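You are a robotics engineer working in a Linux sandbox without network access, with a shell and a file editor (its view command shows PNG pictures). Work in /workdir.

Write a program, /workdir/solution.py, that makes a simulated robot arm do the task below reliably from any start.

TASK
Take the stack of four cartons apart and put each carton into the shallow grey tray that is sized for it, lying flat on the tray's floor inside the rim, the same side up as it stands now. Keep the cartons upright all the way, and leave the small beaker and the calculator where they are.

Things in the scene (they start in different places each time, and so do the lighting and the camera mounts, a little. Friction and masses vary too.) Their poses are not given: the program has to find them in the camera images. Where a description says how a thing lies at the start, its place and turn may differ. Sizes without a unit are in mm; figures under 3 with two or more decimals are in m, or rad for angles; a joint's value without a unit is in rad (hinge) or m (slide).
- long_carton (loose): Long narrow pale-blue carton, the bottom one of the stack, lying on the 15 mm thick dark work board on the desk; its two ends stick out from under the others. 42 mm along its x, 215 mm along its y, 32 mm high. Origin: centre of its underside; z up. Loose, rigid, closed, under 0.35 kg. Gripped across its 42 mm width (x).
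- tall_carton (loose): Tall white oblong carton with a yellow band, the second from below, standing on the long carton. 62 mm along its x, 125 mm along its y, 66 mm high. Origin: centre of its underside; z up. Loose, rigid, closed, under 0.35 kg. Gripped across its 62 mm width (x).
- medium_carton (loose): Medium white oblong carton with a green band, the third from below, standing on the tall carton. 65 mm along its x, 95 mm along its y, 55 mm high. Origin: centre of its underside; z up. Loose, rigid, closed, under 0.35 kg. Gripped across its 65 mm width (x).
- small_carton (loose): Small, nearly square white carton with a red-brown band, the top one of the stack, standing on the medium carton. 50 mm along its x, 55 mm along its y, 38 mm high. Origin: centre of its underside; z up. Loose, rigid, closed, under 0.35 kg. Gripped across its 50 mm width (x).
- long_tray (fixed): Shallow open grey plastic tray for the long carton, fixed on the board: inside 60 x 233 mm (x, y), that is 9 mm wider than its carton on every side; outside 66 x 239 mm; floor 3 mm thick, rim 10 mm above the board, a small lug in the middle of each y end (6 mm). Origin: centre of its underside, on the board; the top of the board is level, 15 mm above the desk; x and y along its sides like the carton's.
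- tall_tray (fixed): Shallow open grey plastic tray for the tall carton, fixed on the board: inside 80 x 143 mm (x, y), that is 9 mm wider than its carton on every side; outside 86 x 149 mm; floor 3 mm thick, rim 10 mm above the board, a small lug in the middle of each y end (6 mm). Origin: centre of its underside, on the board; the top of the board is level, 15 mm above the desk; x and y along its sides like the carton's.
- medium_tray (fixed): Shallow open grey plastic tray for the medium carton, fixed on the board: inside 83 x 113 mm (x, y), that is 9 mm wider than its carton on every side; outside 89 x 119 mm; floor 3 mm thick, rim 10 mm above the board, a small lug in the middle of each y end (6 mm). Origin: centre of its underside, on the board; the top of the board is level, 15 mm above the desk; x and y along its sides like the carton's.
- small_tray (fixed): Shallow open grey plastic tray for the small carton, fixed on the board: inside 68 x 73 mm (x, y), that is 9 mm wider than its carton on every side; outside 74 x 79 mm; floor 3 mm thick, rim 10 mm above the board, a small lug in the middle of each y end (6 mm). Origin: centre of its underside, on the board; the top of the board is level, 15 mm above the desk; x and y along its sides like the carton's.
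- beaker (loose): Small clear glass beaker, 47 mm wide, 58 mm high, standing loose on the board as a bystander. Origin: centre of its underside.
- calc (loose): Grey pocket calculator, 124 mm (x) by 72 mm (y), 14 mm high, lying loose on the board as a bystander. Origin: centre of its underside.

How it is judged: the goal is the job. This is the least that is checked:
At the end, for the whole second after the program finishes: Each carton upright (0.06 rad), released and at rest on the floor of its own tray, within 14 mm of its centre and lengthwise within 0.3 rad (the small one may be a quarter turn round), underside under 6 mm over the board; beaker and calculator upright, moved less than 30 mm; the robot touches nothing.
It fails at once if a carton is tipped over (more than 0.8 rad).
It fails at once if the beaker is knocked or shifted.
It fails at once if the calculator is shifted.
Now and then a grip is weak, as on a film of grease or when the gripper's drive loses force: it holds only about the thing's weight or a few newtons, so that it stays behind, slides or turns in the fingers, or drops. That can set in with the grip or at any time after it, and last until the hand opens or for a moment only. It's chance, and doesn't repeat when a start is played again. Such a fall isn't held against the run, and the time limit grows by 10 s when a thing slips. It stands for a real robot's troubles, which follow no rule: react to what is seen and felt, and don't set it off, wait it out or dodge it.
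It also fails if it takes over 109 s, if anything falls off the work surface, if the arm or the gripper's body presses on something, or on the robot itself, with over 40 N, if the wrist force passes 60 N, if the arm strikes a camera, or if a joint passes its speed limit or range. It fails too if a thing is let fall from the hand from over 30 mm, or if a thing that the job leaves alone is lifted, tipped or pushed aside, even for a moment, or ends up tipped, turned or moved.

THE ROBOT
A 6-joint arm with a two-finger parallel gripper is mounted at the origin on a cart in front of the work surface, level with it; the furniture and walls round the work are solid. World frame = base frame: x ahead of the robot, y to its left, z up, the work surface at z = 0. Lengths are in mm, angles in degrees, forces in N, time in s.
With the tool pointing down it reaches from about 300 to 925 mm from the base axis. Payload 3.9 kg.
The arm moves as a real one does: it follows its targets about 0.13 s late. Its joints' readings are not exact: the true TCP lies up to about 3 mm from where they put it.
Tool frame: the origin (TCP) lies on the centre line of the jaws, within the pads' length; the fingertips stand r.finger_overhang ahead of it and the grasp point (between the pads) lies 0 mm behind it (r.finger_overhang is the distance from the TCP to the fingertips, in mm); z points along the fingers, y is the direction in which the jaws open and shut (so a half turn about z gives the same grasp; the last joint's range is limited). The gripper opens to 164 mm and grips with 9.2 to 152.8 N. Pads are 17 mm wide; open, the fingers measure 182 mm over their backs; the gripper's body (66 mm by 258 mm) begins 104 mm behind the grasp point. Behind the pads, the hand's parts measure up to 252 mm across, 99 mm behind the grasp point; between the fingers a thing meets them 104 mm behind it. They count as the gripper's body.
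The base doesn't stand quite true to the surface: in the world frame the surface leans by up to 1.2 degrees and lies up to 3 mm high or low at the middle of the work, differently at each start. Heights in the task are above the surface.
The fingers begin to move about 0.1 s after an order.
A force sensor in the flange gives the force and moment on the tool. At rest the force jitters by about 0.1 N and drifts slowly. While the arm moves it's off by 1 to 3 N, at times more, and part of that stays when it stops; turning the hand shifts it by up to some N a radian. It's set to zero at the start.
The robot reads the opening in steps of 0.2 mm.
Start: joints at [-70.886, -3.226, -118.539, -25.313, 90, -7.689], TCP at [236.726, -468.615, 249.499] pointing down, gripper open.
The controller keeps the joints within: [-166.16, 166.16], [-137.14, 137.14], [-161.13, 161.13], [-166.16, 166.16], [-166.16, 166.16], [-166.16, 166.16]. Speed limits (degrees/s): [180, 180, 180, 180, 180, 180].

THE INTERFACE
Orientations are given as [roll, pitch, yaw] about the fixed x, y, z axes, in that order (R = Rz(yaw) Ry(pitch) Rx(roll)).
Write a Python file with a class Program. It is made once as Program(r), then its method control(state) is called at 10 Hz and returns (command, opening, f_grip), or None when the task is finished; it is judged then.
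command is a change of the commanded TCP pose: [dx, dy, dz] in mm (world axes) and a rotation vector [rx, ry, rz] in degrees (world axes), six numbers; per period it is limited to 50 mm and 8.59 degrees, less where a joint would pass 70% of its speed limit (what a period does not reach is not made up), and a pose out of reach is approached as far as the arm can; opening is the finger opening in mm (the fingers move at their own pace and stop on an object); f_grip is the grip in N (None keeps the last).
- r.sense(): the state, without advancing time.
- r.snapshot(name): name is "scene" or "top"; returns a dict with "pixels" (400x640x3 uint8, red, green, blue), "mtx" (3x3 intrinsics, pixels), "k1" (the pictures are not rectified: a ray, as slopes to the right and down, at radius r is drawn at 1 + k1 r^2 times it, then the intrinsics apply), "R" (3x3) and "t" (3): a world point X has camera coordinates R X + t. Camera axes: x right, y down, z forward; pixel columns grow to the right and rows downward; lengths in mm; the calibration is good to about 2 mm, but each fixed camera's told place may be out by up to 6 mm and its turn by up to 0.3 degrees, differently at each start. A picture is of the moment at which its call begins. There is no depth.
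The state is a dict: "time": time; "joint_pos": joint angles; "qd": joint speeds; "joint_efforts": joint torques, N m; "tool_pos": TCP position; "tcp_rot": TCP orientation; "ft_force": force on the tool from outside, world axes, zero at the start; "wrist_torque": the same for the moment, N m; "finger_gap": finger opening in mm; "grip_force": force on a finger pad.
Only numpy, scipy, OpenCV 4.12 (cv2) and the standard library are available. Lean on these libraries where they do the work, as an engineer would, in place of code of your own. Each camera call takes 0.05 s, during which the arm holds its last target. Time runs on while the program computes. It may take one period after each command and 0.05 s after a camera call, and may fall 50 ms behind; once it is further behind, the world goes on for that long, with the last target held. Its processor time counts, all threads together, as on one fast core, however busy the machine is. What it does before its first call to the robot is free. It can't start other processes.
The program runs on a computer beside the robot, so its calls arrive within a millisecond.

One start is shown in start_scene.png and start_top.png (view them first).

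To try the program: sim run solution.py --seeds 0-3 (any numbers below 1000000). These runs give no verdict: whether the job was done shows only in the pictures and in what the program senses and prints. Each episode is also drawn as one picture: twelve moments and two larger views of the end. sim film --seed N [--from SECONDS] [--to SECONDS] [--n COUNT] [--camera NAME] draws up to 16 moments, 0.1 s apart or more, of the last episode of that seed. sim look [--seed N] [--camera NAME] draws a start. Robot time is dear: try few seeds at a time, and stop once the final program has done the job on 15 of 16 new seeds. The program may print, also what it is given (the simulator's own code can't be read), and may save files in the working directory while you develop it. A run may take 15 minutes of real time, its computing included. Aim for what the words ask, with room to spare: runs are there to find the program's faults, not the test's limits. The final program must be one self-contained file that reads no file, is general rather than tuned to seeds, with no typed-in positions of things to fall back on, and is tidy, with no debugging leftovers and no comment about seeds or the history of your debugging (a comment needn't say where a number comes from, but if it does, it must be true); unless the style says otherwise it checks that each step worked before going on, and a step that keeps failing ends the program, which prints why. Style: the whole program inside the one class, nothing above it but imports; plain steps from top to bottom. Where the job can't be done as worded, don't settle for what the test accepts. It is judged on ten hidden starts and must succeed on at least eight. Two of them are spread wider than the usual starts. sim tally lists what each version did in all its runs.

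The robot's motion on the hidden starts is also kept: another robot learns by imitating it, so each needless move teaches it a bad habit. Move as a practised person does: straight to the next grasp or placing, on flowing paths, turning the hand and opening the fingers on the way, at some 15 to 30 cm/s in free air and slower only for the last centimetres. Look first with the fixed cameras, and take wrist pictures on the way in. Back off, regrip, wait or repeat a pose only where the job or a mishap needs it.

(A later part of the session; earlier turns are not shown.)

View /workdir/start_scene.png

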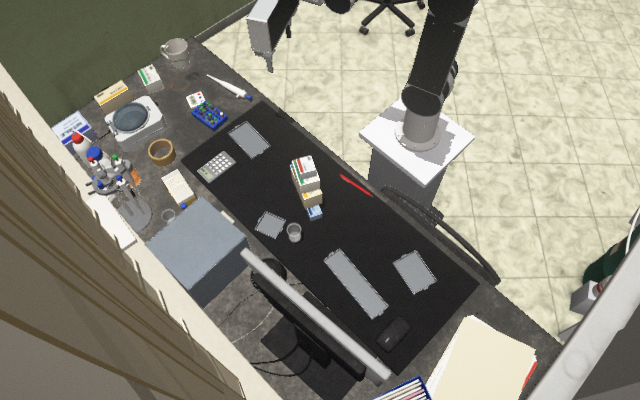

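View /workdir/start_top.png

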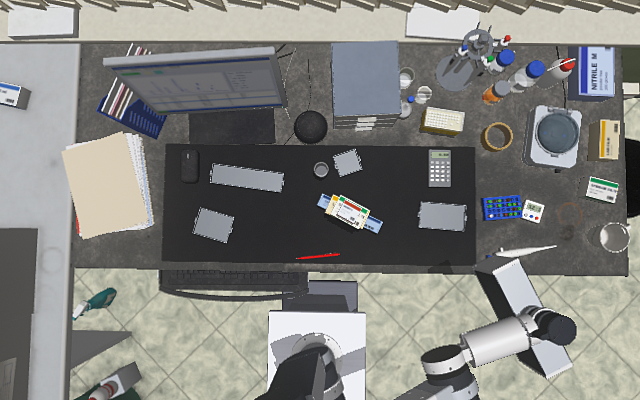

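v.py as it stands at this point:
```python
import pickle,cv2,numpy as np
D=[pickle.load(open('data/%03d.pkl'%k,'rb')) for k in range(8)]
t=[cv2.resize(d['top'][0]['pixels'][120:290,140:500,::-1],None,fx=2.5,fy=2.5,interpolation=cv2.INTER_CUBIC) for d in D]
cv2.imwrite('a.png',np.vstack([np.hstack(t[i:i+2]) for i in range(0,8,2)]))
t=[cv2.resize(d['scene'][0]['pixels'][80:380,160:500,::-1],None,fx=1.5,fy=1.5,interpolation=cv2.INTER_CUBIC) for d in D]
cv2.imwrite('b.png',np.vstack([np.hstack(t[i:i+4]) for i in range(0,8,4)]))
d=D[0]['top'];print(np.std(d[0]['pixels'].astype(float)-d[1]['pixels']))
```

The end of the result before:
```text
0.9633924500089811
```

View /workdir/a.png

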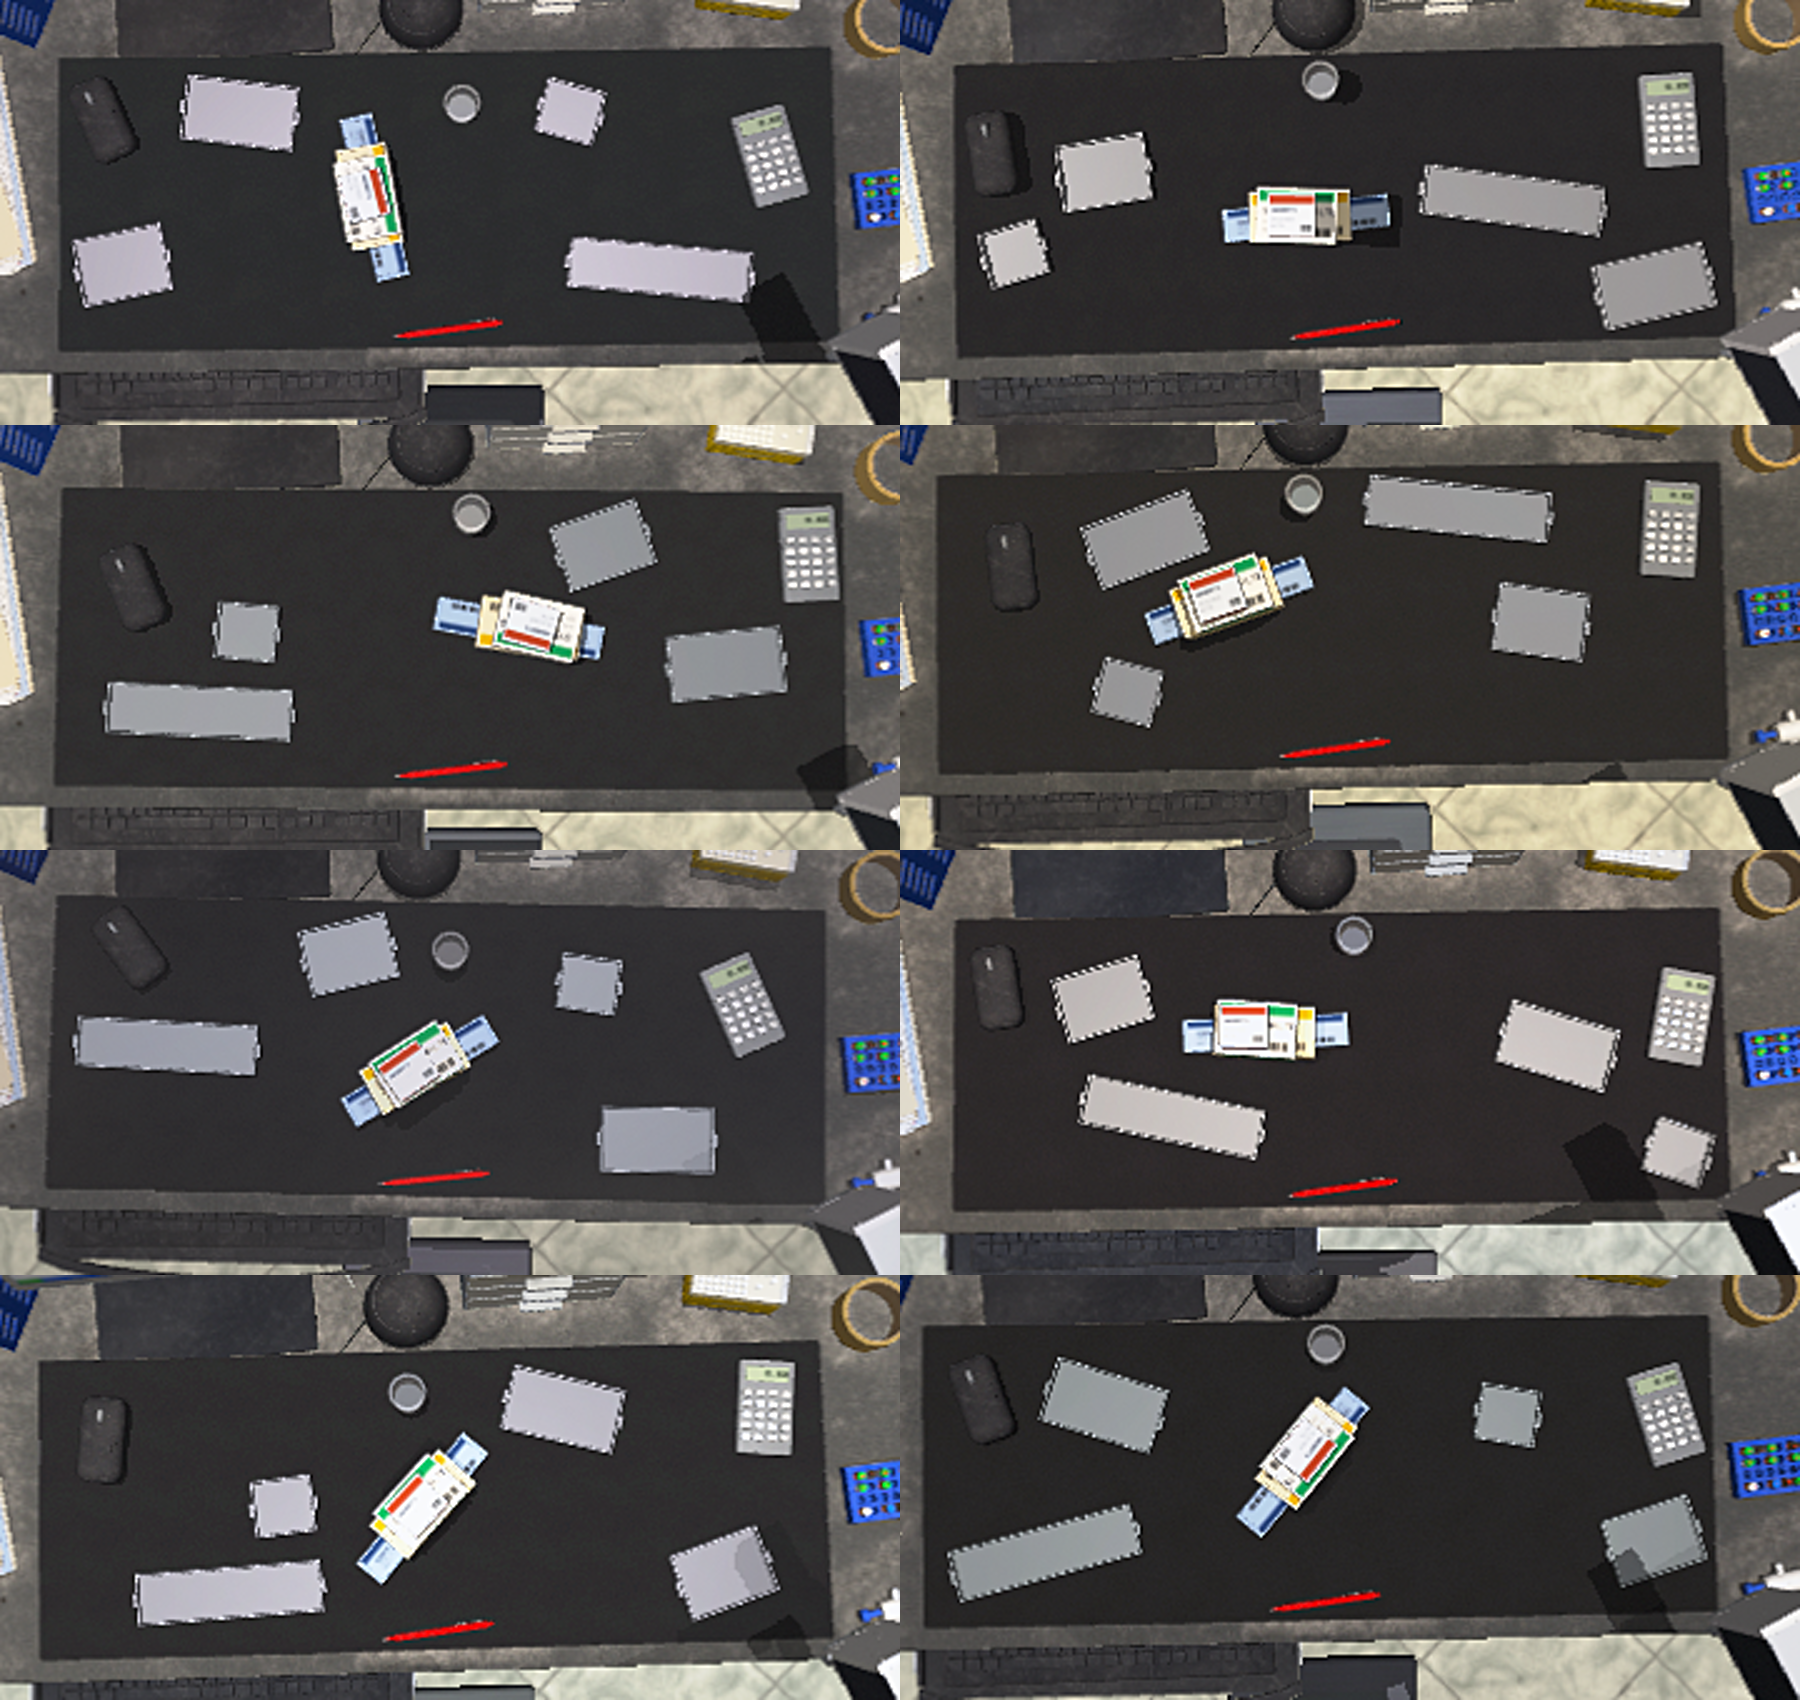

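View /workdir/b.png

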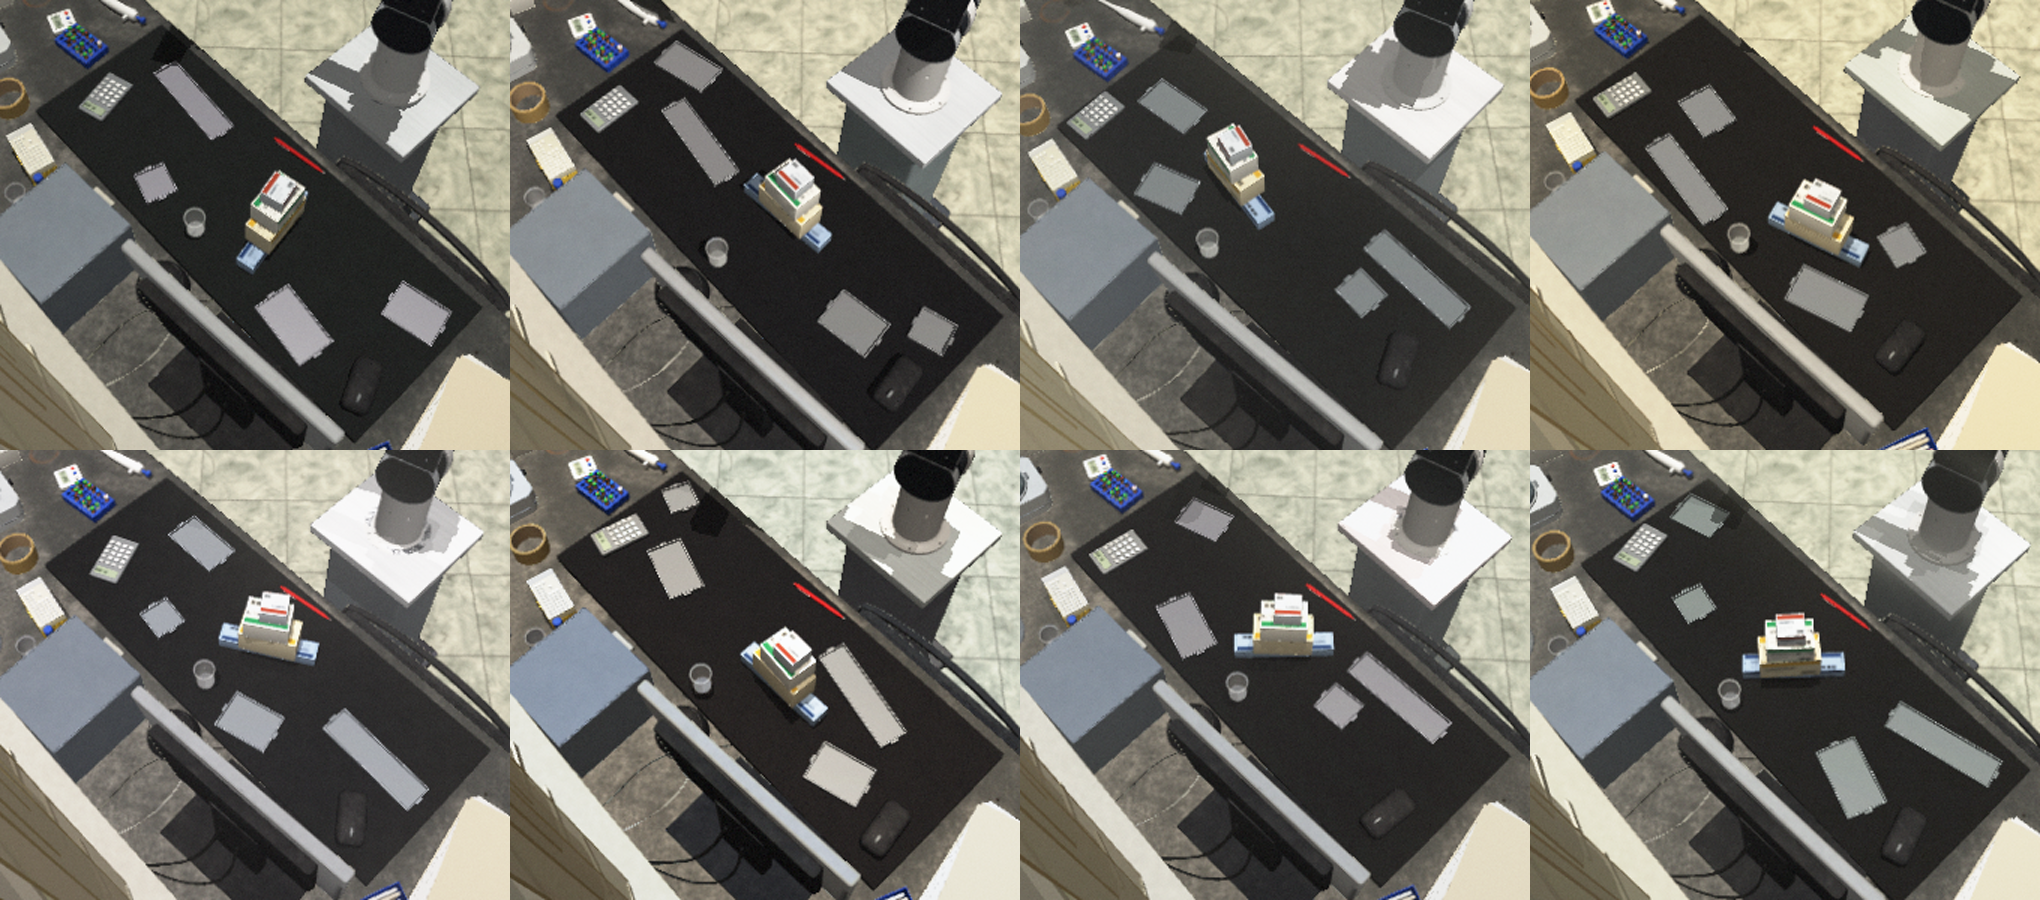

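```bash
cd /workdir; cat > v.py <<'E'
import pickle,cv2,numpy as np
D=[pickle.load(open('data/%03d.pkl'%k,'rb')) for k in range(8)]
T=[];S=[]
for d in D:
  for n,L in(('top',T),('scene',S)):
    im=d[n][0]['pixels'].astype(int)
    g=(im[...,1]-im[...,0]>60)&(im[...,1]-im[...,2]>30)
    m=np.zeros_like(g); m[140:260,220:420]=1
    y,x=np.nonzero(g&m);y=int(y.mean())+(10 if n=='scene' else 0);x=int(x.mean())
    L.append(cv2.resize(d[n][0]['pixels'][y-42:y+42,x-42:x+42,::-1],None,fx=6,fy=6,interpolation=cv2.INTER_NEAREST))
cv2.imwrite('a.png',np.vstack([np.hstack(T[:4]),np.hstack(S[:4]),np.hstack(T[4:]),np.hstack(S[4:])]))
E
python3 v.py
```

View /workdir/a.png

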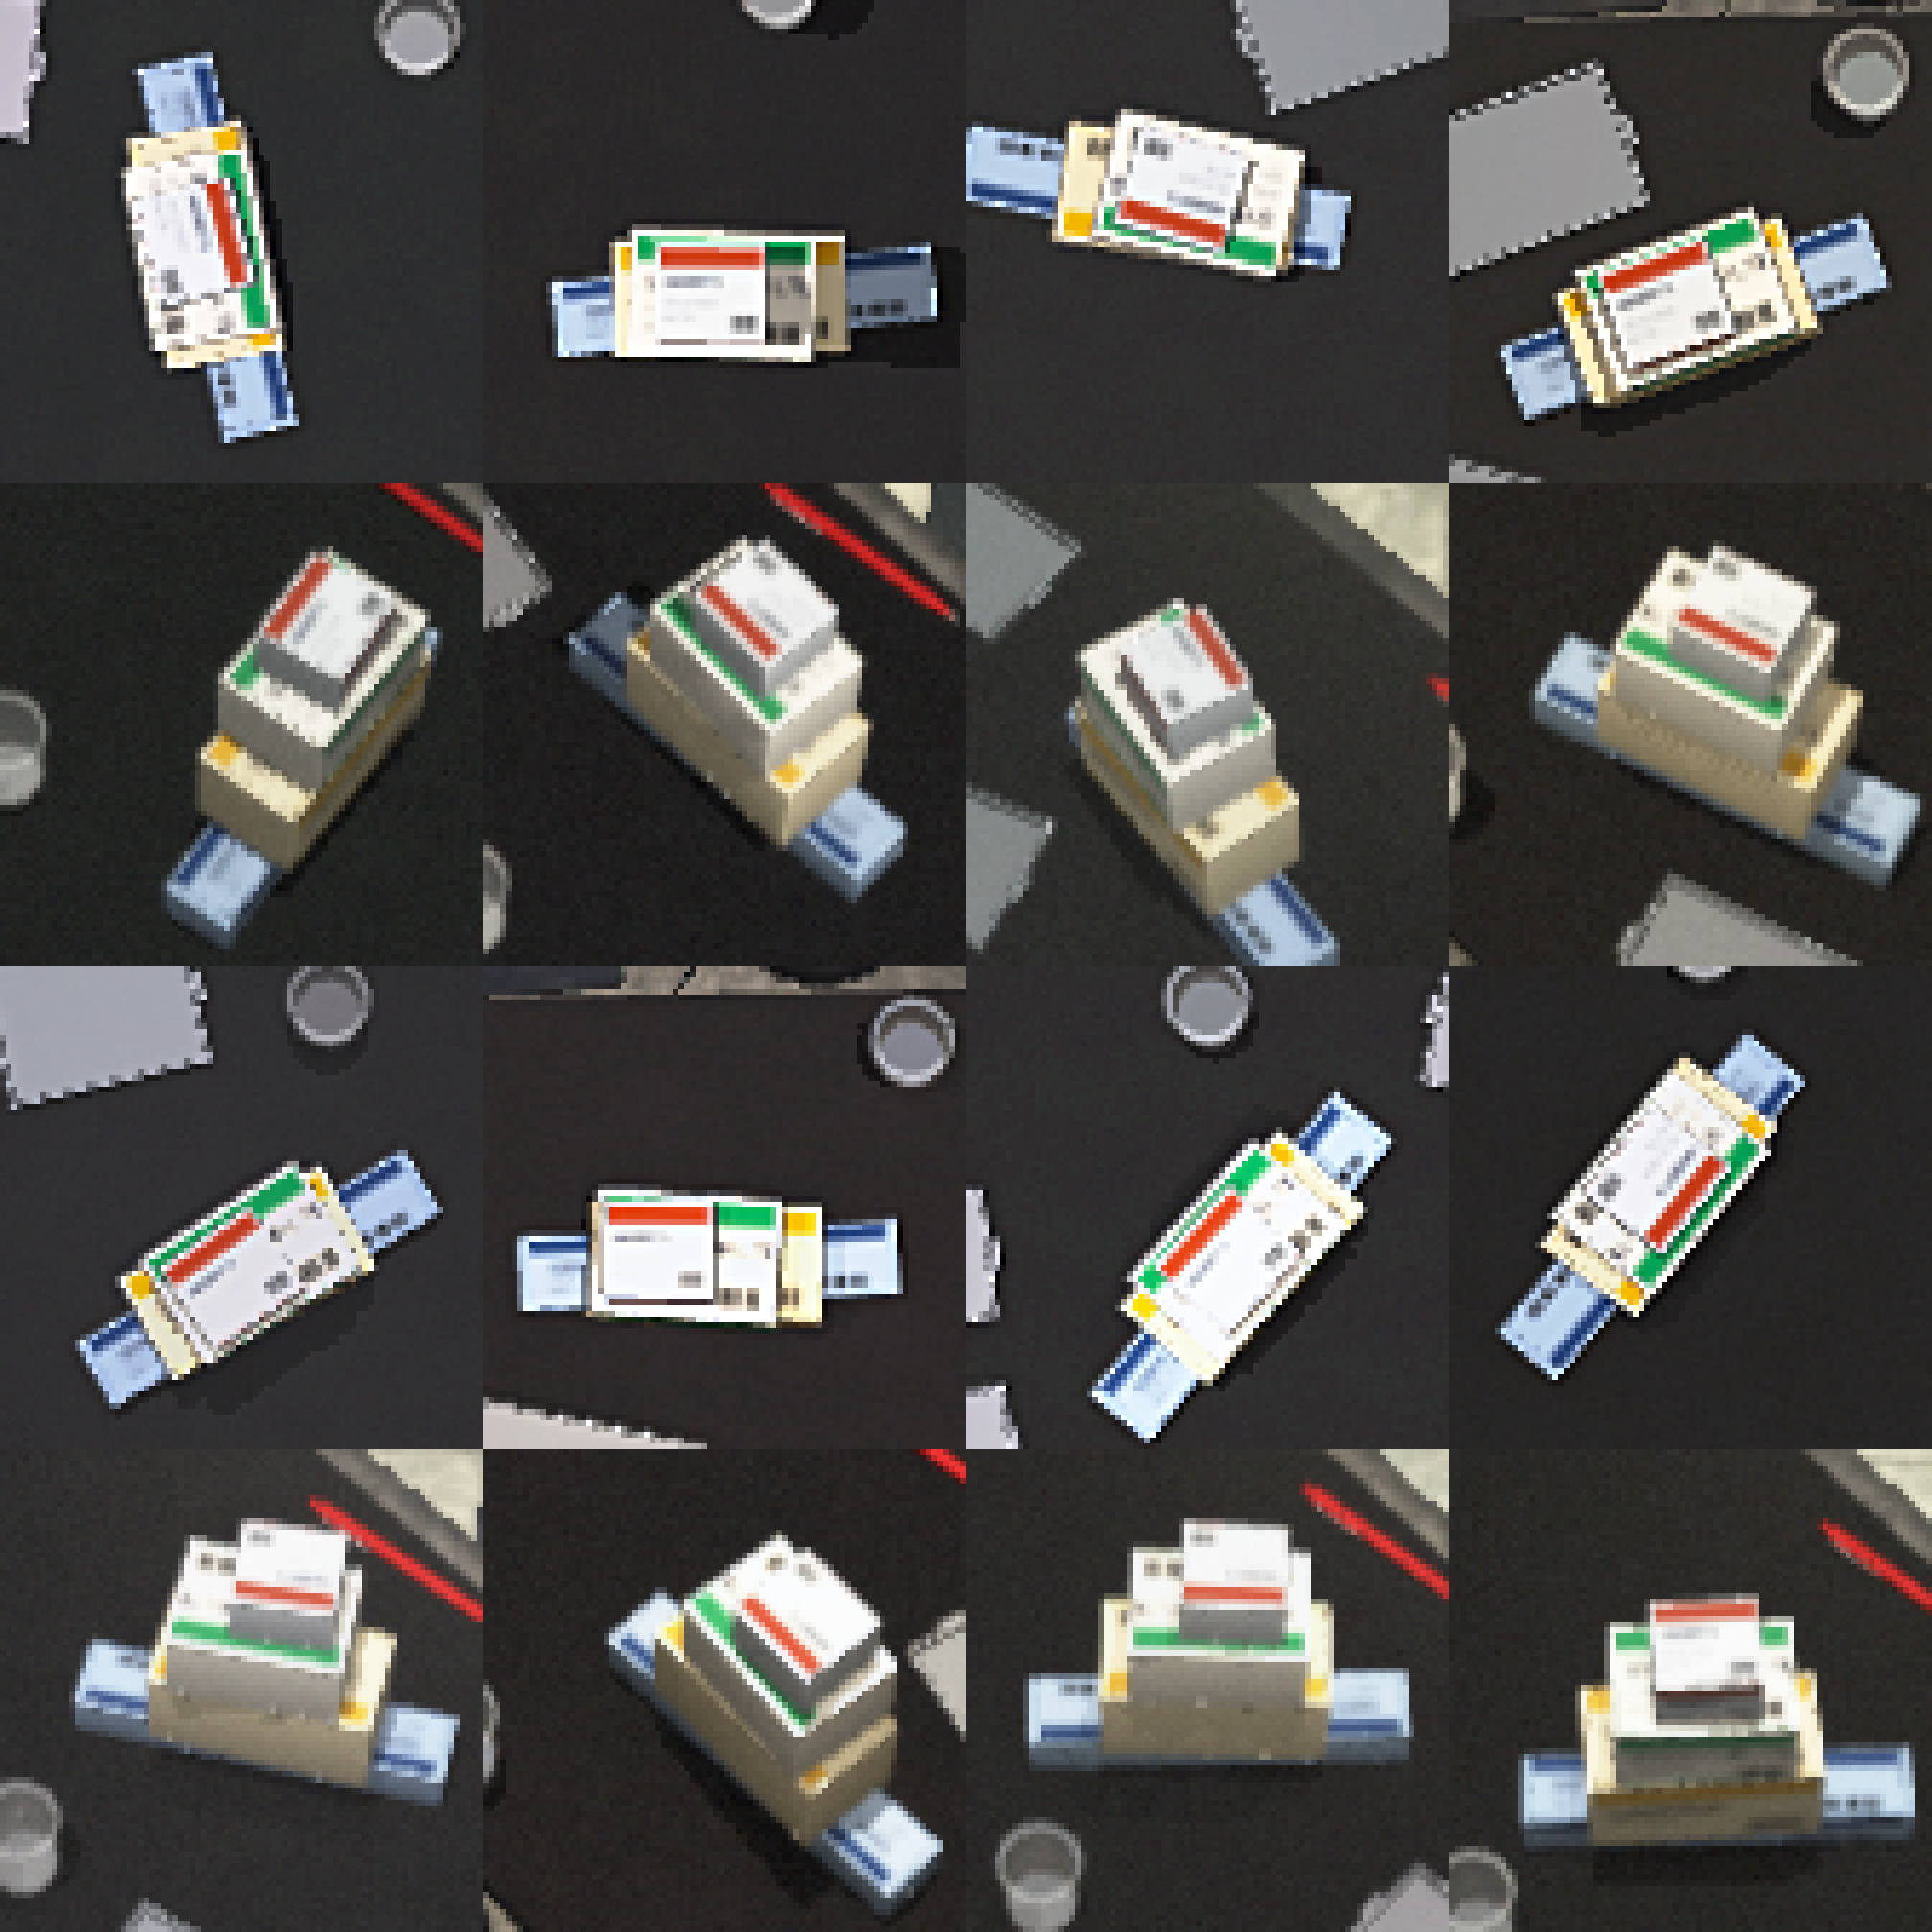

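```bash
cd /workdir; mkdir -p hd; cat > cap2.py <<'E'
import numpy as np, pickle, time, os
from scipy.spatial.transform import Rotation as Ro
class Program:
    def __init__(s,r):
        s.r=r; s.g=s.run(); s.log=[]; s.pics=[]
        st=r.sense(); s.c=np.r_[st['tool_pos'],st['tcp_rot'][2]]
    def snap(s):
        for n in("scene","top"):
            st=s.r.sense(); s.pics.append((n,st,s.r.snapshot(n)))
    def run(s):
        s.snap()
        for g,o in(([450,-250,270,-90],164),([480,0,270,-30],80),([480,300,200,-90],60),([480,300,200,30],100)):
            a=s.c.copy(); g=np.array(g,float); n=int(max(np.linalg.norm(g[:3]-a[:3])/20,abs(g[3]-a[3])/5))+3
            for i in range(1,n+1):
                t=i/n; p=a+(g-a)*(3*t*t-2*t**3); d=p-s.c; s.c=p
                yield (np.r_[d[:3],0,0,d[3]],o,20)
            for i in range(5): yield (np.zeros(6),o,20)
            s.snap()
        pickle.dump((s.pics,s.log),open('hd/%d.pkl'%os.getpid(),'wb'))
    def control(s,st):
        s.log.append((st,s.c.copy())); return next(s.g,None)
E
sim run cap2.py --seeds 10-10; cat > v.py <<'E'
import pickle,cv2,numpy as np,glob
P,L=pickle.load(open(glob.glob('hd/*')[0],'rb'))
np.set_printoptions(precision=1,suppress=True,linewidth=200)
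for st,c in L: print(round(st['time'],2),c,st['tool_pos']-c[:3],st['tcp_rot'],st['ft_force'],st['wrist_torque']*1000,st['finger_gap'])
T={'top':[],'scene':[]}
for n,st,c in P:
    X=c['R']@(st['tool_pos']+[0,0,120])+c['t'];u=X[:2]/X[2];u=u*(1+c['k1']*u@u);x,y=(c['mtx']@np.r_[u,1])[:2].astype(int)+80
    im=np.pad(c['pixels'],((80,80),(80,80),(0,0)))
    T[n].append(cv2.resize(im[y-80:y+80,x-80:x+80,::-1],None,fx=4,fy=4,interpolation=cv2.INTER_CUBIC))
A=T['top']+[T['top'][0]*0];B=T['scene']+[T['top'][0]*0]
cv2.imwrite('a.png',np.vstack([np.hstack(A[:3]),np.hstack(B[:3]),np.hstack([A[3],A[4],B[3]])]))
E
python3 v.py; ls pics
```

View /workdir/a.png

```text
seed 10: ran (11.6 s)
  peaks (forces smoothed over 0.04 s; joint_speed as a share of its limit): {'wrist_N': 1.28, 'joint_speed': 0.43}
seed 10 drawn, picture: /workdir/pics/film_9_10.png
1 run
0.0 [ 236.6 -468.2  249.   -63.2] [0. 0. 0.] [-180.     0.1  -63.2] [0. 0. 0.] [-7.2  4.6  4. ] 164.052
0.2 [ 238.5 -466.3  249.2  -63.4] [-1.8 -1.9  0. ] [-180.     0.   -63.2] [-0.3 -0.3 -0.4] [-27.7  51.3  10.4] 164.052
0.3 [ 243.9 -460.7  249.7  -64.1] [-5.2 -6.1  0.3] [180.   -0.  -63.5] [-1.4 -0.8  0.2] [-83.8  70.    6. ] 164.052
0.4 [ 252.4 -452.1  250.5  -65.2] [-8.9 -9.9 -0.1] [180.   -0.  -64.1] [-1.5 -1.1 -0.2] [-68.7  48.8  16.2] 164.052
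0.5 [ 263.5 -440.7  251.6  -66.6] [-12.2 -13.3  -0.5] [180.   -0.  -65.1] [-0.9 -0.8  0.9] [-60.3  47.    8.5] 164.052
0.6 [ 276.8 -427.1  253.   -68.3] [-15.  -16.3  -0.7] [-180.    -0.   -66.4] [-0.9 -0.3  0.2] [-59.8  31.9   2.4] 164.052
0.7 [ 291.9 -411.6  254.4  -70.1] [-17.3 -18.8  -1. ] [180.  -0. -68.] [-0.  -0.5 -0.6] [-43.4  32.7  14.7] 164.052
0.8 [ 308.3 -394.9  256.1  -72.2] [-19.1 -20.7  -1.1] [-180.    -0.   -69.8] [-1.2 -0.4 -0.5] [-17.6  35.9  15.9] 164.052
0.9 [ 325.6 -377.2  257.8  -74.4] [-20.3 -22.1  -1.2] [-180.    -0.   -71.8] [-0.8  0.4 -0.2] [-23.5   6.7  -5.6] 164.052
1.0 [ 343.3 -359.1  259.5  -76.6] [-21.  -22.9  -1.3] [-180.    -0.   -73.9] [-0.  -0.3 -0.3] [-9.7  2.9  0.7] 164.052
1.1 [ 361.  -341.   261.2  -78.8] [-21.3 -23.   -1.4] [-180.    -0.   -76.1] [ 0.6  0.1 -0.3] [-19.6 -19.4 -21.7] 164.052
1.2 [ 378.3 -323.3  262.9  -81. ] [-21.5 -22.   -2.4] [180.    0.1 -78.3] [ 0.1  1.2 -0.7] [20.1  7.  -6.8] 164.052
1.3 [ 394.7 -306.6  264.6  -83.1] [-20.7 -21.1  -2.3] [180.    0.1 -80.5] [1.1 0.7 0.2] [ 10.9 -20.1 -13.4] 164.052
1.4 [ 409.7 -291.2  266.   -84.9] [-19.3 -19.7  -1.6] [180.    0.  -82.5] [-0.4  0.6  0.2] [ 29.  -28.7 -12.4] 164.052
1.5 [ 423.1 -277.5  267.3  -86.6] [-17.5 -17.7  -1.4] [-180.     0.   -84.4] [0.6 0.8 0.1] [ 40.3 -24.  -13.1] 164.052
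1.6 [ 434.2 -266.2  268.4  -88. ] [-15.1 -15.1  -1.1] [-180.    -0.   -86.2] [ 0.2  0.4 -0.3] [ 37.6 -60.7 -13.3] 164.052
1.7 [ 442.7 -257.5  269.3  -89.1] [-12.1 -12.   -0.8] [180.   -0.  -87.6] [1.2 0.8 0.9] [ 59.4 -49.5 -21.7] 164.052
1.8 [ 448.1 -251.9  269.8  -89.8] [-8.6 -8.2 -0.5] [180.    0.  -88.7] [0.8 1.7 0.7] [ 66.2 -62.1 -23. ] 164.052
1.9 [ 450. -250.  270.  -90.] [-4.5 -4.  -0.1] [180.    0.  -89.5] [ 0.4  2.1 -0.2] [ 75.7 -86.4 -18.4] 164.052
2.0 [ 450. -250.  270.  -90.] [-1.4 -1.2  0.3] [-180.    -0.   -89.8] [ 0.1  1.3 -0.1] [ 35.7 -59.6 -12.5] 164.052
2.1 [ 450. -250.  270.  -90.] [-0.4 -0.5  0.4] [-180.    0.  -90.] [-0.   1.2 -0.3] [ -0.2 -10.6 -22.3] 164.052
2.2 [ 450. -250.  270.  -90.] [-0.1 -0.4  0.5] [-180.   -0.  -90.] [-0.1  0.6 -0.1] [-11.4  -6.  -16. ] 164.052
2.3 [ 450. -250.  270.  -90.] [-0.1 -0.4  0.5] [180.   0. -90.] [-0.4  0.6 -0.1] [ -6.4  -6.2 -11.3] 164.052
2.4 [ 450. -250.  270.  -90.] [-0.  -0.4  0.4] [180.   0. -90.] [-0.3  0.9 -0.3] [ -7.3  -8.4 -23.3] 164.052
2.6 [ 450.4 -246.8  270.   -89.2] [-0.1 -3.2  0.5] [180.    0.  -89.9] [-0.3  0.3 -0. ] [-56.2  24.  -35.5] 164.052
2.7 [ 451.5 -237.9  270.   -87.1] [-0.3 -9.4  0.9] [-180.    -0.   -89.2] [ 0.6 -0.8  0.1] [-128.8   -8.1  -27.5] 154.721
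2.8 [ 453.1 -224.   270.   -83.8] [ -1.1 -15.3   0.8] [-180.    -0.   -87.3] [ 0.6  0.1 -0.4] [-132.    22.8  -41.4] 140.61599999999999
2.9 [ 455.3 -206.1  270.   -79.5] [ -1.8 -20.3   0.7] [-180.    -0.   -84.2] [ 0.4 -0.8 -0.4] [-76.8  10.3 -13.7] 125.86
3.0 [ 457.8 -185.2  270.   -74.4] [ -2.2 -24.5   0.7] [-180.    -0.   -80.2] [ 0.2 -0.1 -0.6] [-75.9  -3.8   1.7] 110.887
3.1 [ 460.6 -162.   270.   -68.9] [ -2.5 -27.7   0.8] [-180.    -0.   -75.4] [-0.5 -0.9  0.1] [-50.   -0.9   2.3] 95.914
3.2 [ 463.5 -137.5  270.   -63. ] [ -2.7 -29.7   0.8] [-180.   -0.  -70.] [-0.1 -1.3 -0.3] [-17.8 -18.7   3.5] 83.11099999999999
3.3 [ 466.5 -112.5  270.   -57. ] [ -2.8 -30.7   0.8] [-180.    -0.   -64.3] [-1.5 -0.1 -0.5] [ 6.8 -8.3  5.4] 80.29
3.4 [469.4 -88.  270.  -51.1] [ -2.7 -30.6   0.9] [-180.    -0.   -58.4] [ 0.6 -0.7 -0.4] [20.9 -4.1 20.2] 80.073
3.5 [472.2 -64.8 270.  -45.6] [ -2.6 -29.4   0.9] [-180.    -0.   -52.5] [-0.4 -0.7 -0.1] [41.6 -3.9 24.9] 80.073
3.6 [474.7 -43.9 270.  -40.5] [ -2.4 -27.1   0.8] [-180.    -0.   -46.9] [-0.2 -0.7 -0.3] [ 81.5 -10.5  33. ] 80.073
3.7 [476.9 -26.  270.  -36.2] [ -2.1 -23.6   0.8] [-180.    -0.   -41.8] [-0.8 -0.8  1.2] [103.2 -24.   38.7] 80.073
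3.8 [478.5 -12.1 270.  -32.9] [ -2.2 -19.    0.6] [-180.    -0.   -37.4] [ 0.1 -1.4  1.4] [126.6   3.8  50.6] 80.073
3.9 [479.6  -3.2 270.  -30.8] [ -2.2 -13.3   0. ] [180.    0.1 -33.9] [ 0.  -0.7 -0.1] [165.3  -9.2  56.1] 80.073
4.0 [480.   0. 270. -30.] [-1.4 -6.7  0.1] [180.    0.1 -31.6] [ 0.2 -0.2 -0.5] [176.4 -34.1  66.2] 80.073
4.1 [480.   0. 270. -30.] [-0.6 -2.   0.3] [180.    0.  -30.4] [ 0.3 -0.5 -0.4] [147.8 -26.1  60. ] 80.073
4.2 [480.   0. 270. -30.] [-0.2 -0.8  0.3] [180.    0.  -30.1] [-0.2 -1.7 -0.1] [ 81.7 -14.6  68.1] 80.073
4.3 [480.   0. 270. -30.] [-0.1 -0.6  0.4] [180.   0. -30.] [-0.2 -1.5  0.2] [45.  -1.4 60.3] 80.073
4.4 [480.   0. 270. -30.] [ 0.  -0.5  0.4] [180.   0. -30.] [ 0.1 -1.7  0.2] [ 42.2 -13.1  52.8] 80.073
4.5 [480.   0. 270. -30.] [ 0.1 -0.5  0.5] [180.   0. -30.] [-0.2 -1.6  0. ] [55.9 -2.3 60.7] 80.073
4.7 [480.    2.7 269.4 -30.5] [ 0.2 -2.7  1.1] [-180.   -0.  -30.] [-0.6 -2.7 -0.3] [18.7 -4.3 65.5] 80.073
4.8 [480.   10.3 267.6 -32.1] [ 0.8 -7.7  3. ] [-180.    -0.1  -30.6] [-0.4 -3.   0.8] [-38.9 -23.6  69.5] 70.742
4.9 [480.   22.2 264.8 -34.4] [  1.1 -13.1   4.6] [-179.9   -0.1  -32. ] [-0.6 -2.3  0.1] [-46.6 -15.   66.9] 61.62799999999999
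5.0 [480.   37.9 261.2 -37.6] [  1.1 -17.8   5.6] [-179.9   -0.1  -34.1] [-0.2 -2.7  0.6] [-27.5   4.2  70.9] 60.108999999999995
5.1 [480.   56.6 256.8 -41.3] [  1.2 -21.9   6.6] [-179.9   -0.1  -37. ] [-0.5 -2.6 -0.4] [-22.7 -15.4  51. ] 60.108999999999995
5.2 [480.   77.8 251.9 -45.6] [  1.2 -25.2   7.4] [-179.9   -0.1  -40.6] [-1.  -1.5  0.2] [-4.6 12.7 61.6] 60.108999999999995
5.3 [480.  100.8 246.5 -50.2] [  1.4 -27.8   8. ] [-179.9   -0.1  -44.7] [ 0.4 -2.6  0.6] [-4.4 14.2 55.5] 60.108999999999995
5.4 [480.  125.1 240.8 -55. ] [  1.4 -29.6   8.4] [-179.9   -0.1  -49.2] [ 1.  -1.4 -0. ] [14.6 15.3 41.1] 59.891999999999996
5.5 [480. 150. 235. -60.] [  1.4 -30.7   8.7] [-179.9   -0.1  -53.9] [ 0.7 -0.9  0.3] [ 32.3 -18.6  38.8] 59.891999999999996
5.6 [480.  174.9 229.2 -65. ] [  0.6 -31.1   7.7] [-180.    -0.   -58.8] [-0.6 -0.2  0.1] [18.9 25.   2.5] 59.891999999999996
5.7 [480.  199.2 223.5 -69.8] [  0.4 -30.7   7.4] [180.    0.  -63.8] [ 0.1 -0.1 -0. ] [31.4  7.3  1. ] 59.891999999999996
5.8 [480.  222.2 218.1 -74.4] [  0.4 -29.4   7.2] [180.    0.  -68.6] [-0.4 -0.3 -0.6] [53.1  0.5 11.5] 59.891999999999996
5.9 [480.  243.4 213.2 -78.7] [  0.3 -27.5   6.6] [180.    0.  -73.2] [0.  1.2 0. ] [55.7  9.2 -9.8] 59.891999999999996
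6.0 [480.  262.1 208.8 -82.4] [  0.2 -24.7   5.9] [180.   -0.  -77.5] [-0.6  1.4  0.3] [64.8 -3.7 -9.7] 59.891999999999996
6.1 [480.  277.8 205.2 -85.6] [  0.1 -21.2   5.1] [180.   -0.  -81.4] [-1.1  0.3  0.2] [91.7  9.8  0.7] 59.891999999999996
6.2 [480.  289.7 202.4 -87.9] [  0.  -16.9   4.1] [180.   -0.  -84.6] [-0.9  0.5 -0.8] [ 89. -13.  -9.] 59.891999999999996
6.3 [480.  297.3 200.6 -89.5] [ -0.1 -11.8   2.8] [180.   -0.  -87.1] [-0.   0.9 -0.7] [110.3  11.8 -16.8] 59.891999999999996
6.4 [480. 300. 200. -90.] [-0.2 -6.1  1.4] [180.   -0.  -88.8] [ 0.2  1.8 -0.2] [117.5  22.5 -35.5] 59.891999999999996
6.5 [480. 300. 200. -90.] [-0.2 -1.9  0.5] [180.   -0.  -89.6] [0.1 1.  0.3] [ 89.4  21.5 -20.1] 59.891999999999996
6.6 [480. 300. 200. -90.] [-0.  -0.8  0.4] [180.   -0.  -89.9] [0.6 0.6 0.5] [ 44.1  29.4 -20.8] 59.891999999999996
6.7 [480. 300. 200. -90.] [ 0.1 -0.6  0.5] [180.  -0. -90.] [0.3 0.5 0.4] [ 26.2  24.1 -16. ] 59.891999999999996
6.8 [480. 300. 200. -90.] [ 0.1 -0.5  0.5] [180.   0. -90.] [0.4 0.3 0.1] [ 18.8  22.9 -19.6] 59.891999999999996
6.9 [480. 300. 200. -90.] [ 0.2 -0.5  0.6] [-180.    0.  -90.] [0.1 0.3 0.2] [ 19.1  27.  -22.5] 59.891999999999996
7.1 [480.  300.  200.  -89.5] [ 0.1 -0.5  0.5] [-180.   -0.  -90.] [ 0.1  0.6 -0. ] [  7.2  16.  -22.1] 59.891999999999996
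7.2 [480.  300.  200.  -88.1] [ 0.1 -0.4  0.5] [180.    0.  -89.5] [ 0.4  0.5 -0.3] [  3.   32.8 -25.1] 69.223
7.3 [480.  300.  200.  -85.9] [ 0.1 -0.4  0.5] [-180.     0.   -88.2] [-0.1  0.1  0.3] [ 29.3  34.5 -21.8] 83.328
7.4 [480.  300.  200.  -82.9] [ 0.1 -0.4  0.5] [180.    0.  -86.2] [0.1 0.8 0.6] [ 21.4  23.2 -12.5] 96.565
7.5 [480.  300.  200.  -79.2] [ 0.1 -0.4  0.5] [180.    0.  -83.4] [-0.1  0.2  0.5] [ 19.    7.7 -13.6] 99.603
7.6 [480.  300.  200.  -74.9] [ 0.1 -0.4  0.5] [180.    0.  -79.9] [-0.2  0.2  0.1] [ 5.1 -4.5 -9.2] 100.037
7.7 [480. 300. 200. -70.] [ 0.1 -0.4  0.5] [180.    0.  -75.7] [ 0.2 -0.4  0.2] [14.1  1.4  1.4] 100.037
7.8 [480.  300.  200.  -64.6] [ 0.1 -0.4  0.5] [-180.    0.  -71.] [-0.   0.2 -0.2] [  9.5 -19.9  -0.4] 100.037
7.9 [480.  300.  200.  -58.9] [ 0.1 -0.4  0.5] [180.    0.  -65.8] [-0.4 -0.4 -0.5] [22.6  4.5  9.6] 100.037
8.0 [480.  300.  200.  -52.8] [ 0.1 -0.4  0.5] [-180.     0.   -60.1] [-0.7 -1.3 -0.2] [32.5 -3.9 21.2] 100.037
8.1 [480.  300.  200.  -46.5] [ 0.1 -0.4  0.5] [180.    0.  -54.1] [-0.5 -0.3 -0. ] [ 28.7 -19.4   9.8] 100.037
8.2 [480. 300. 200. -40.] [ 0.1 -0.4  0.5] [180.    0.  -47.9] [-0.7 -0.7  0.3] [35.7 -1.5 46.3] 100.037
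8.3 [480.  300.  200.  -33.3] [ 0.1 -0.4  0.5] [180.    0.  -41.4] [-0.1 -1.3  0.8] [48.8 19.1 52.1] 100.037
8.4 [480.  300.  200.  -26.7] [ 0.1 -0.4  0.5] [180.    0.  -34.9] [-0.6 -1.4  0.1] [65.7 -4.8 51.6] 100.037
8.5 [480. 300. 200. -20.] [ 0.2 -0.4  0.5] [-180.    -0.   -28.2] [ 0.1 -2.6 -0.4] [64.  -8.6 63.8] 100.037
8.6 [480.  300.  200.  -13.5] [ 0.1 -0.4  0.5] [-180.    -0.   -21.6] [-0.4 -2.2  0.8] [65.2 16.8 63.9] 100.037
8.7 [480.  300.  200.   -7.2] [ 0.1 -0.4  0.5] [-180.    -0.   -15.1] [-0.2 -2.4  0. ] [72.8 -1.5 78.2] 100.037
8.8 [480.  300.  200.   -1.1] [ 0.1 -0.4  0.5] [-180.    -0.    -8.7] [-0.3 -3.5 -0.7] [89.1 -2.  86.8] 100.037
8.9 [480.  300.  200.    4.6] [ 0.1 -0.4  0.5] [180.   -0.   -2.6] [-0.2 -2.8 -0. ] [77.4 14.9 84.1] 100.037
9.0 [480. 300. 200.  10.] [ 0.1 -0.4  0.5] [180.   -0.    3.2] [ 0.5 -2.4 -0.2] [91.8 19.9 80.2] 100.037
9.1 [480.  300.  200.   14.9] [ 0.1 -0.4  0.5] [-180.     0.     8.6] [ 0.7 -3.5 -0.2] [101.9   0.5  94.9] 100.037
9.2 [480.  300.  200.   19.2] [ 0.1 -0.4  0.5] [180.   -0.   13.6] [ 1.2 -3.  -0.6] [ 89.1  20.9 100.1] 100.037
9.3 [480.  300.  200.   22.9] [ 0.1 -0.4  0.5] [-180.    0.   18.] [ 1.3 -3.7 -0.3] [112.7  29.8  88. ] 100.037
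9.4 [480.  300.  200.   25.9] [ 0.1 -0.4  0.5] [-180.    -0.    21.8] [ 1.4 -3.5  0.2] [87.6 42.3 99.6] 100.037
9.5 [480.  300.  200.   28.1] [ 0.1 -0.4  0.5] [180.   0.  25.] [ 1.6 -3.9 -0.2] [120.   25.5  94.6] 100.037
9.6 [480.  300.  200.   29.5] [ 0.1 -0.4  0.5] [-180.    -0.    27.4] [ 1.5 -3.1 -0.2] [101.4  35.4  92.4] 100.037
9.7 [480. 300. 200.  30.] [ 0.1 -0.4  0.5] [180.    0.   28.9] [ 1.5 -3.2  0.1] [98.4 37.9 88.7] 100.037
9.8 [480. 300. 200.  30.] [ 0.1 -0.4  0.5] [-180.    -0.    29.7] [ 1.5 -3.7  0.1] [88.6 28.1 88.2] 100.037
9.9 [480. 300. 200.  30.] [ 0.1 -0.4  0.5] [-180.     0.    29.9] [ 1.5 -3.1  0.3] [80.4 34.6 69.9] 100.037
10.0 [480. 300. 200.  30.] [ 0.1 -0.4  0.5] [-180.   -0.   30.] [ 1.4 -3.1  0.4] [93.4 28.1 64.1] 100.037
10.1 [480. 300. 200.  30.] [ 0.1 -0.4  0.5] [180.   0.  30.] [ 1.3 -2.9  0.2] [91.8 30.7 76.3] 100.037
10.2 [480. 300. 200.  30.] [ 0.1 -0.4  0.6] [-180.   -0.   30.] [ 1.3 -3.1 -0.1] [91.3 35.8 75.7] 100.037
film_9_10.png
```

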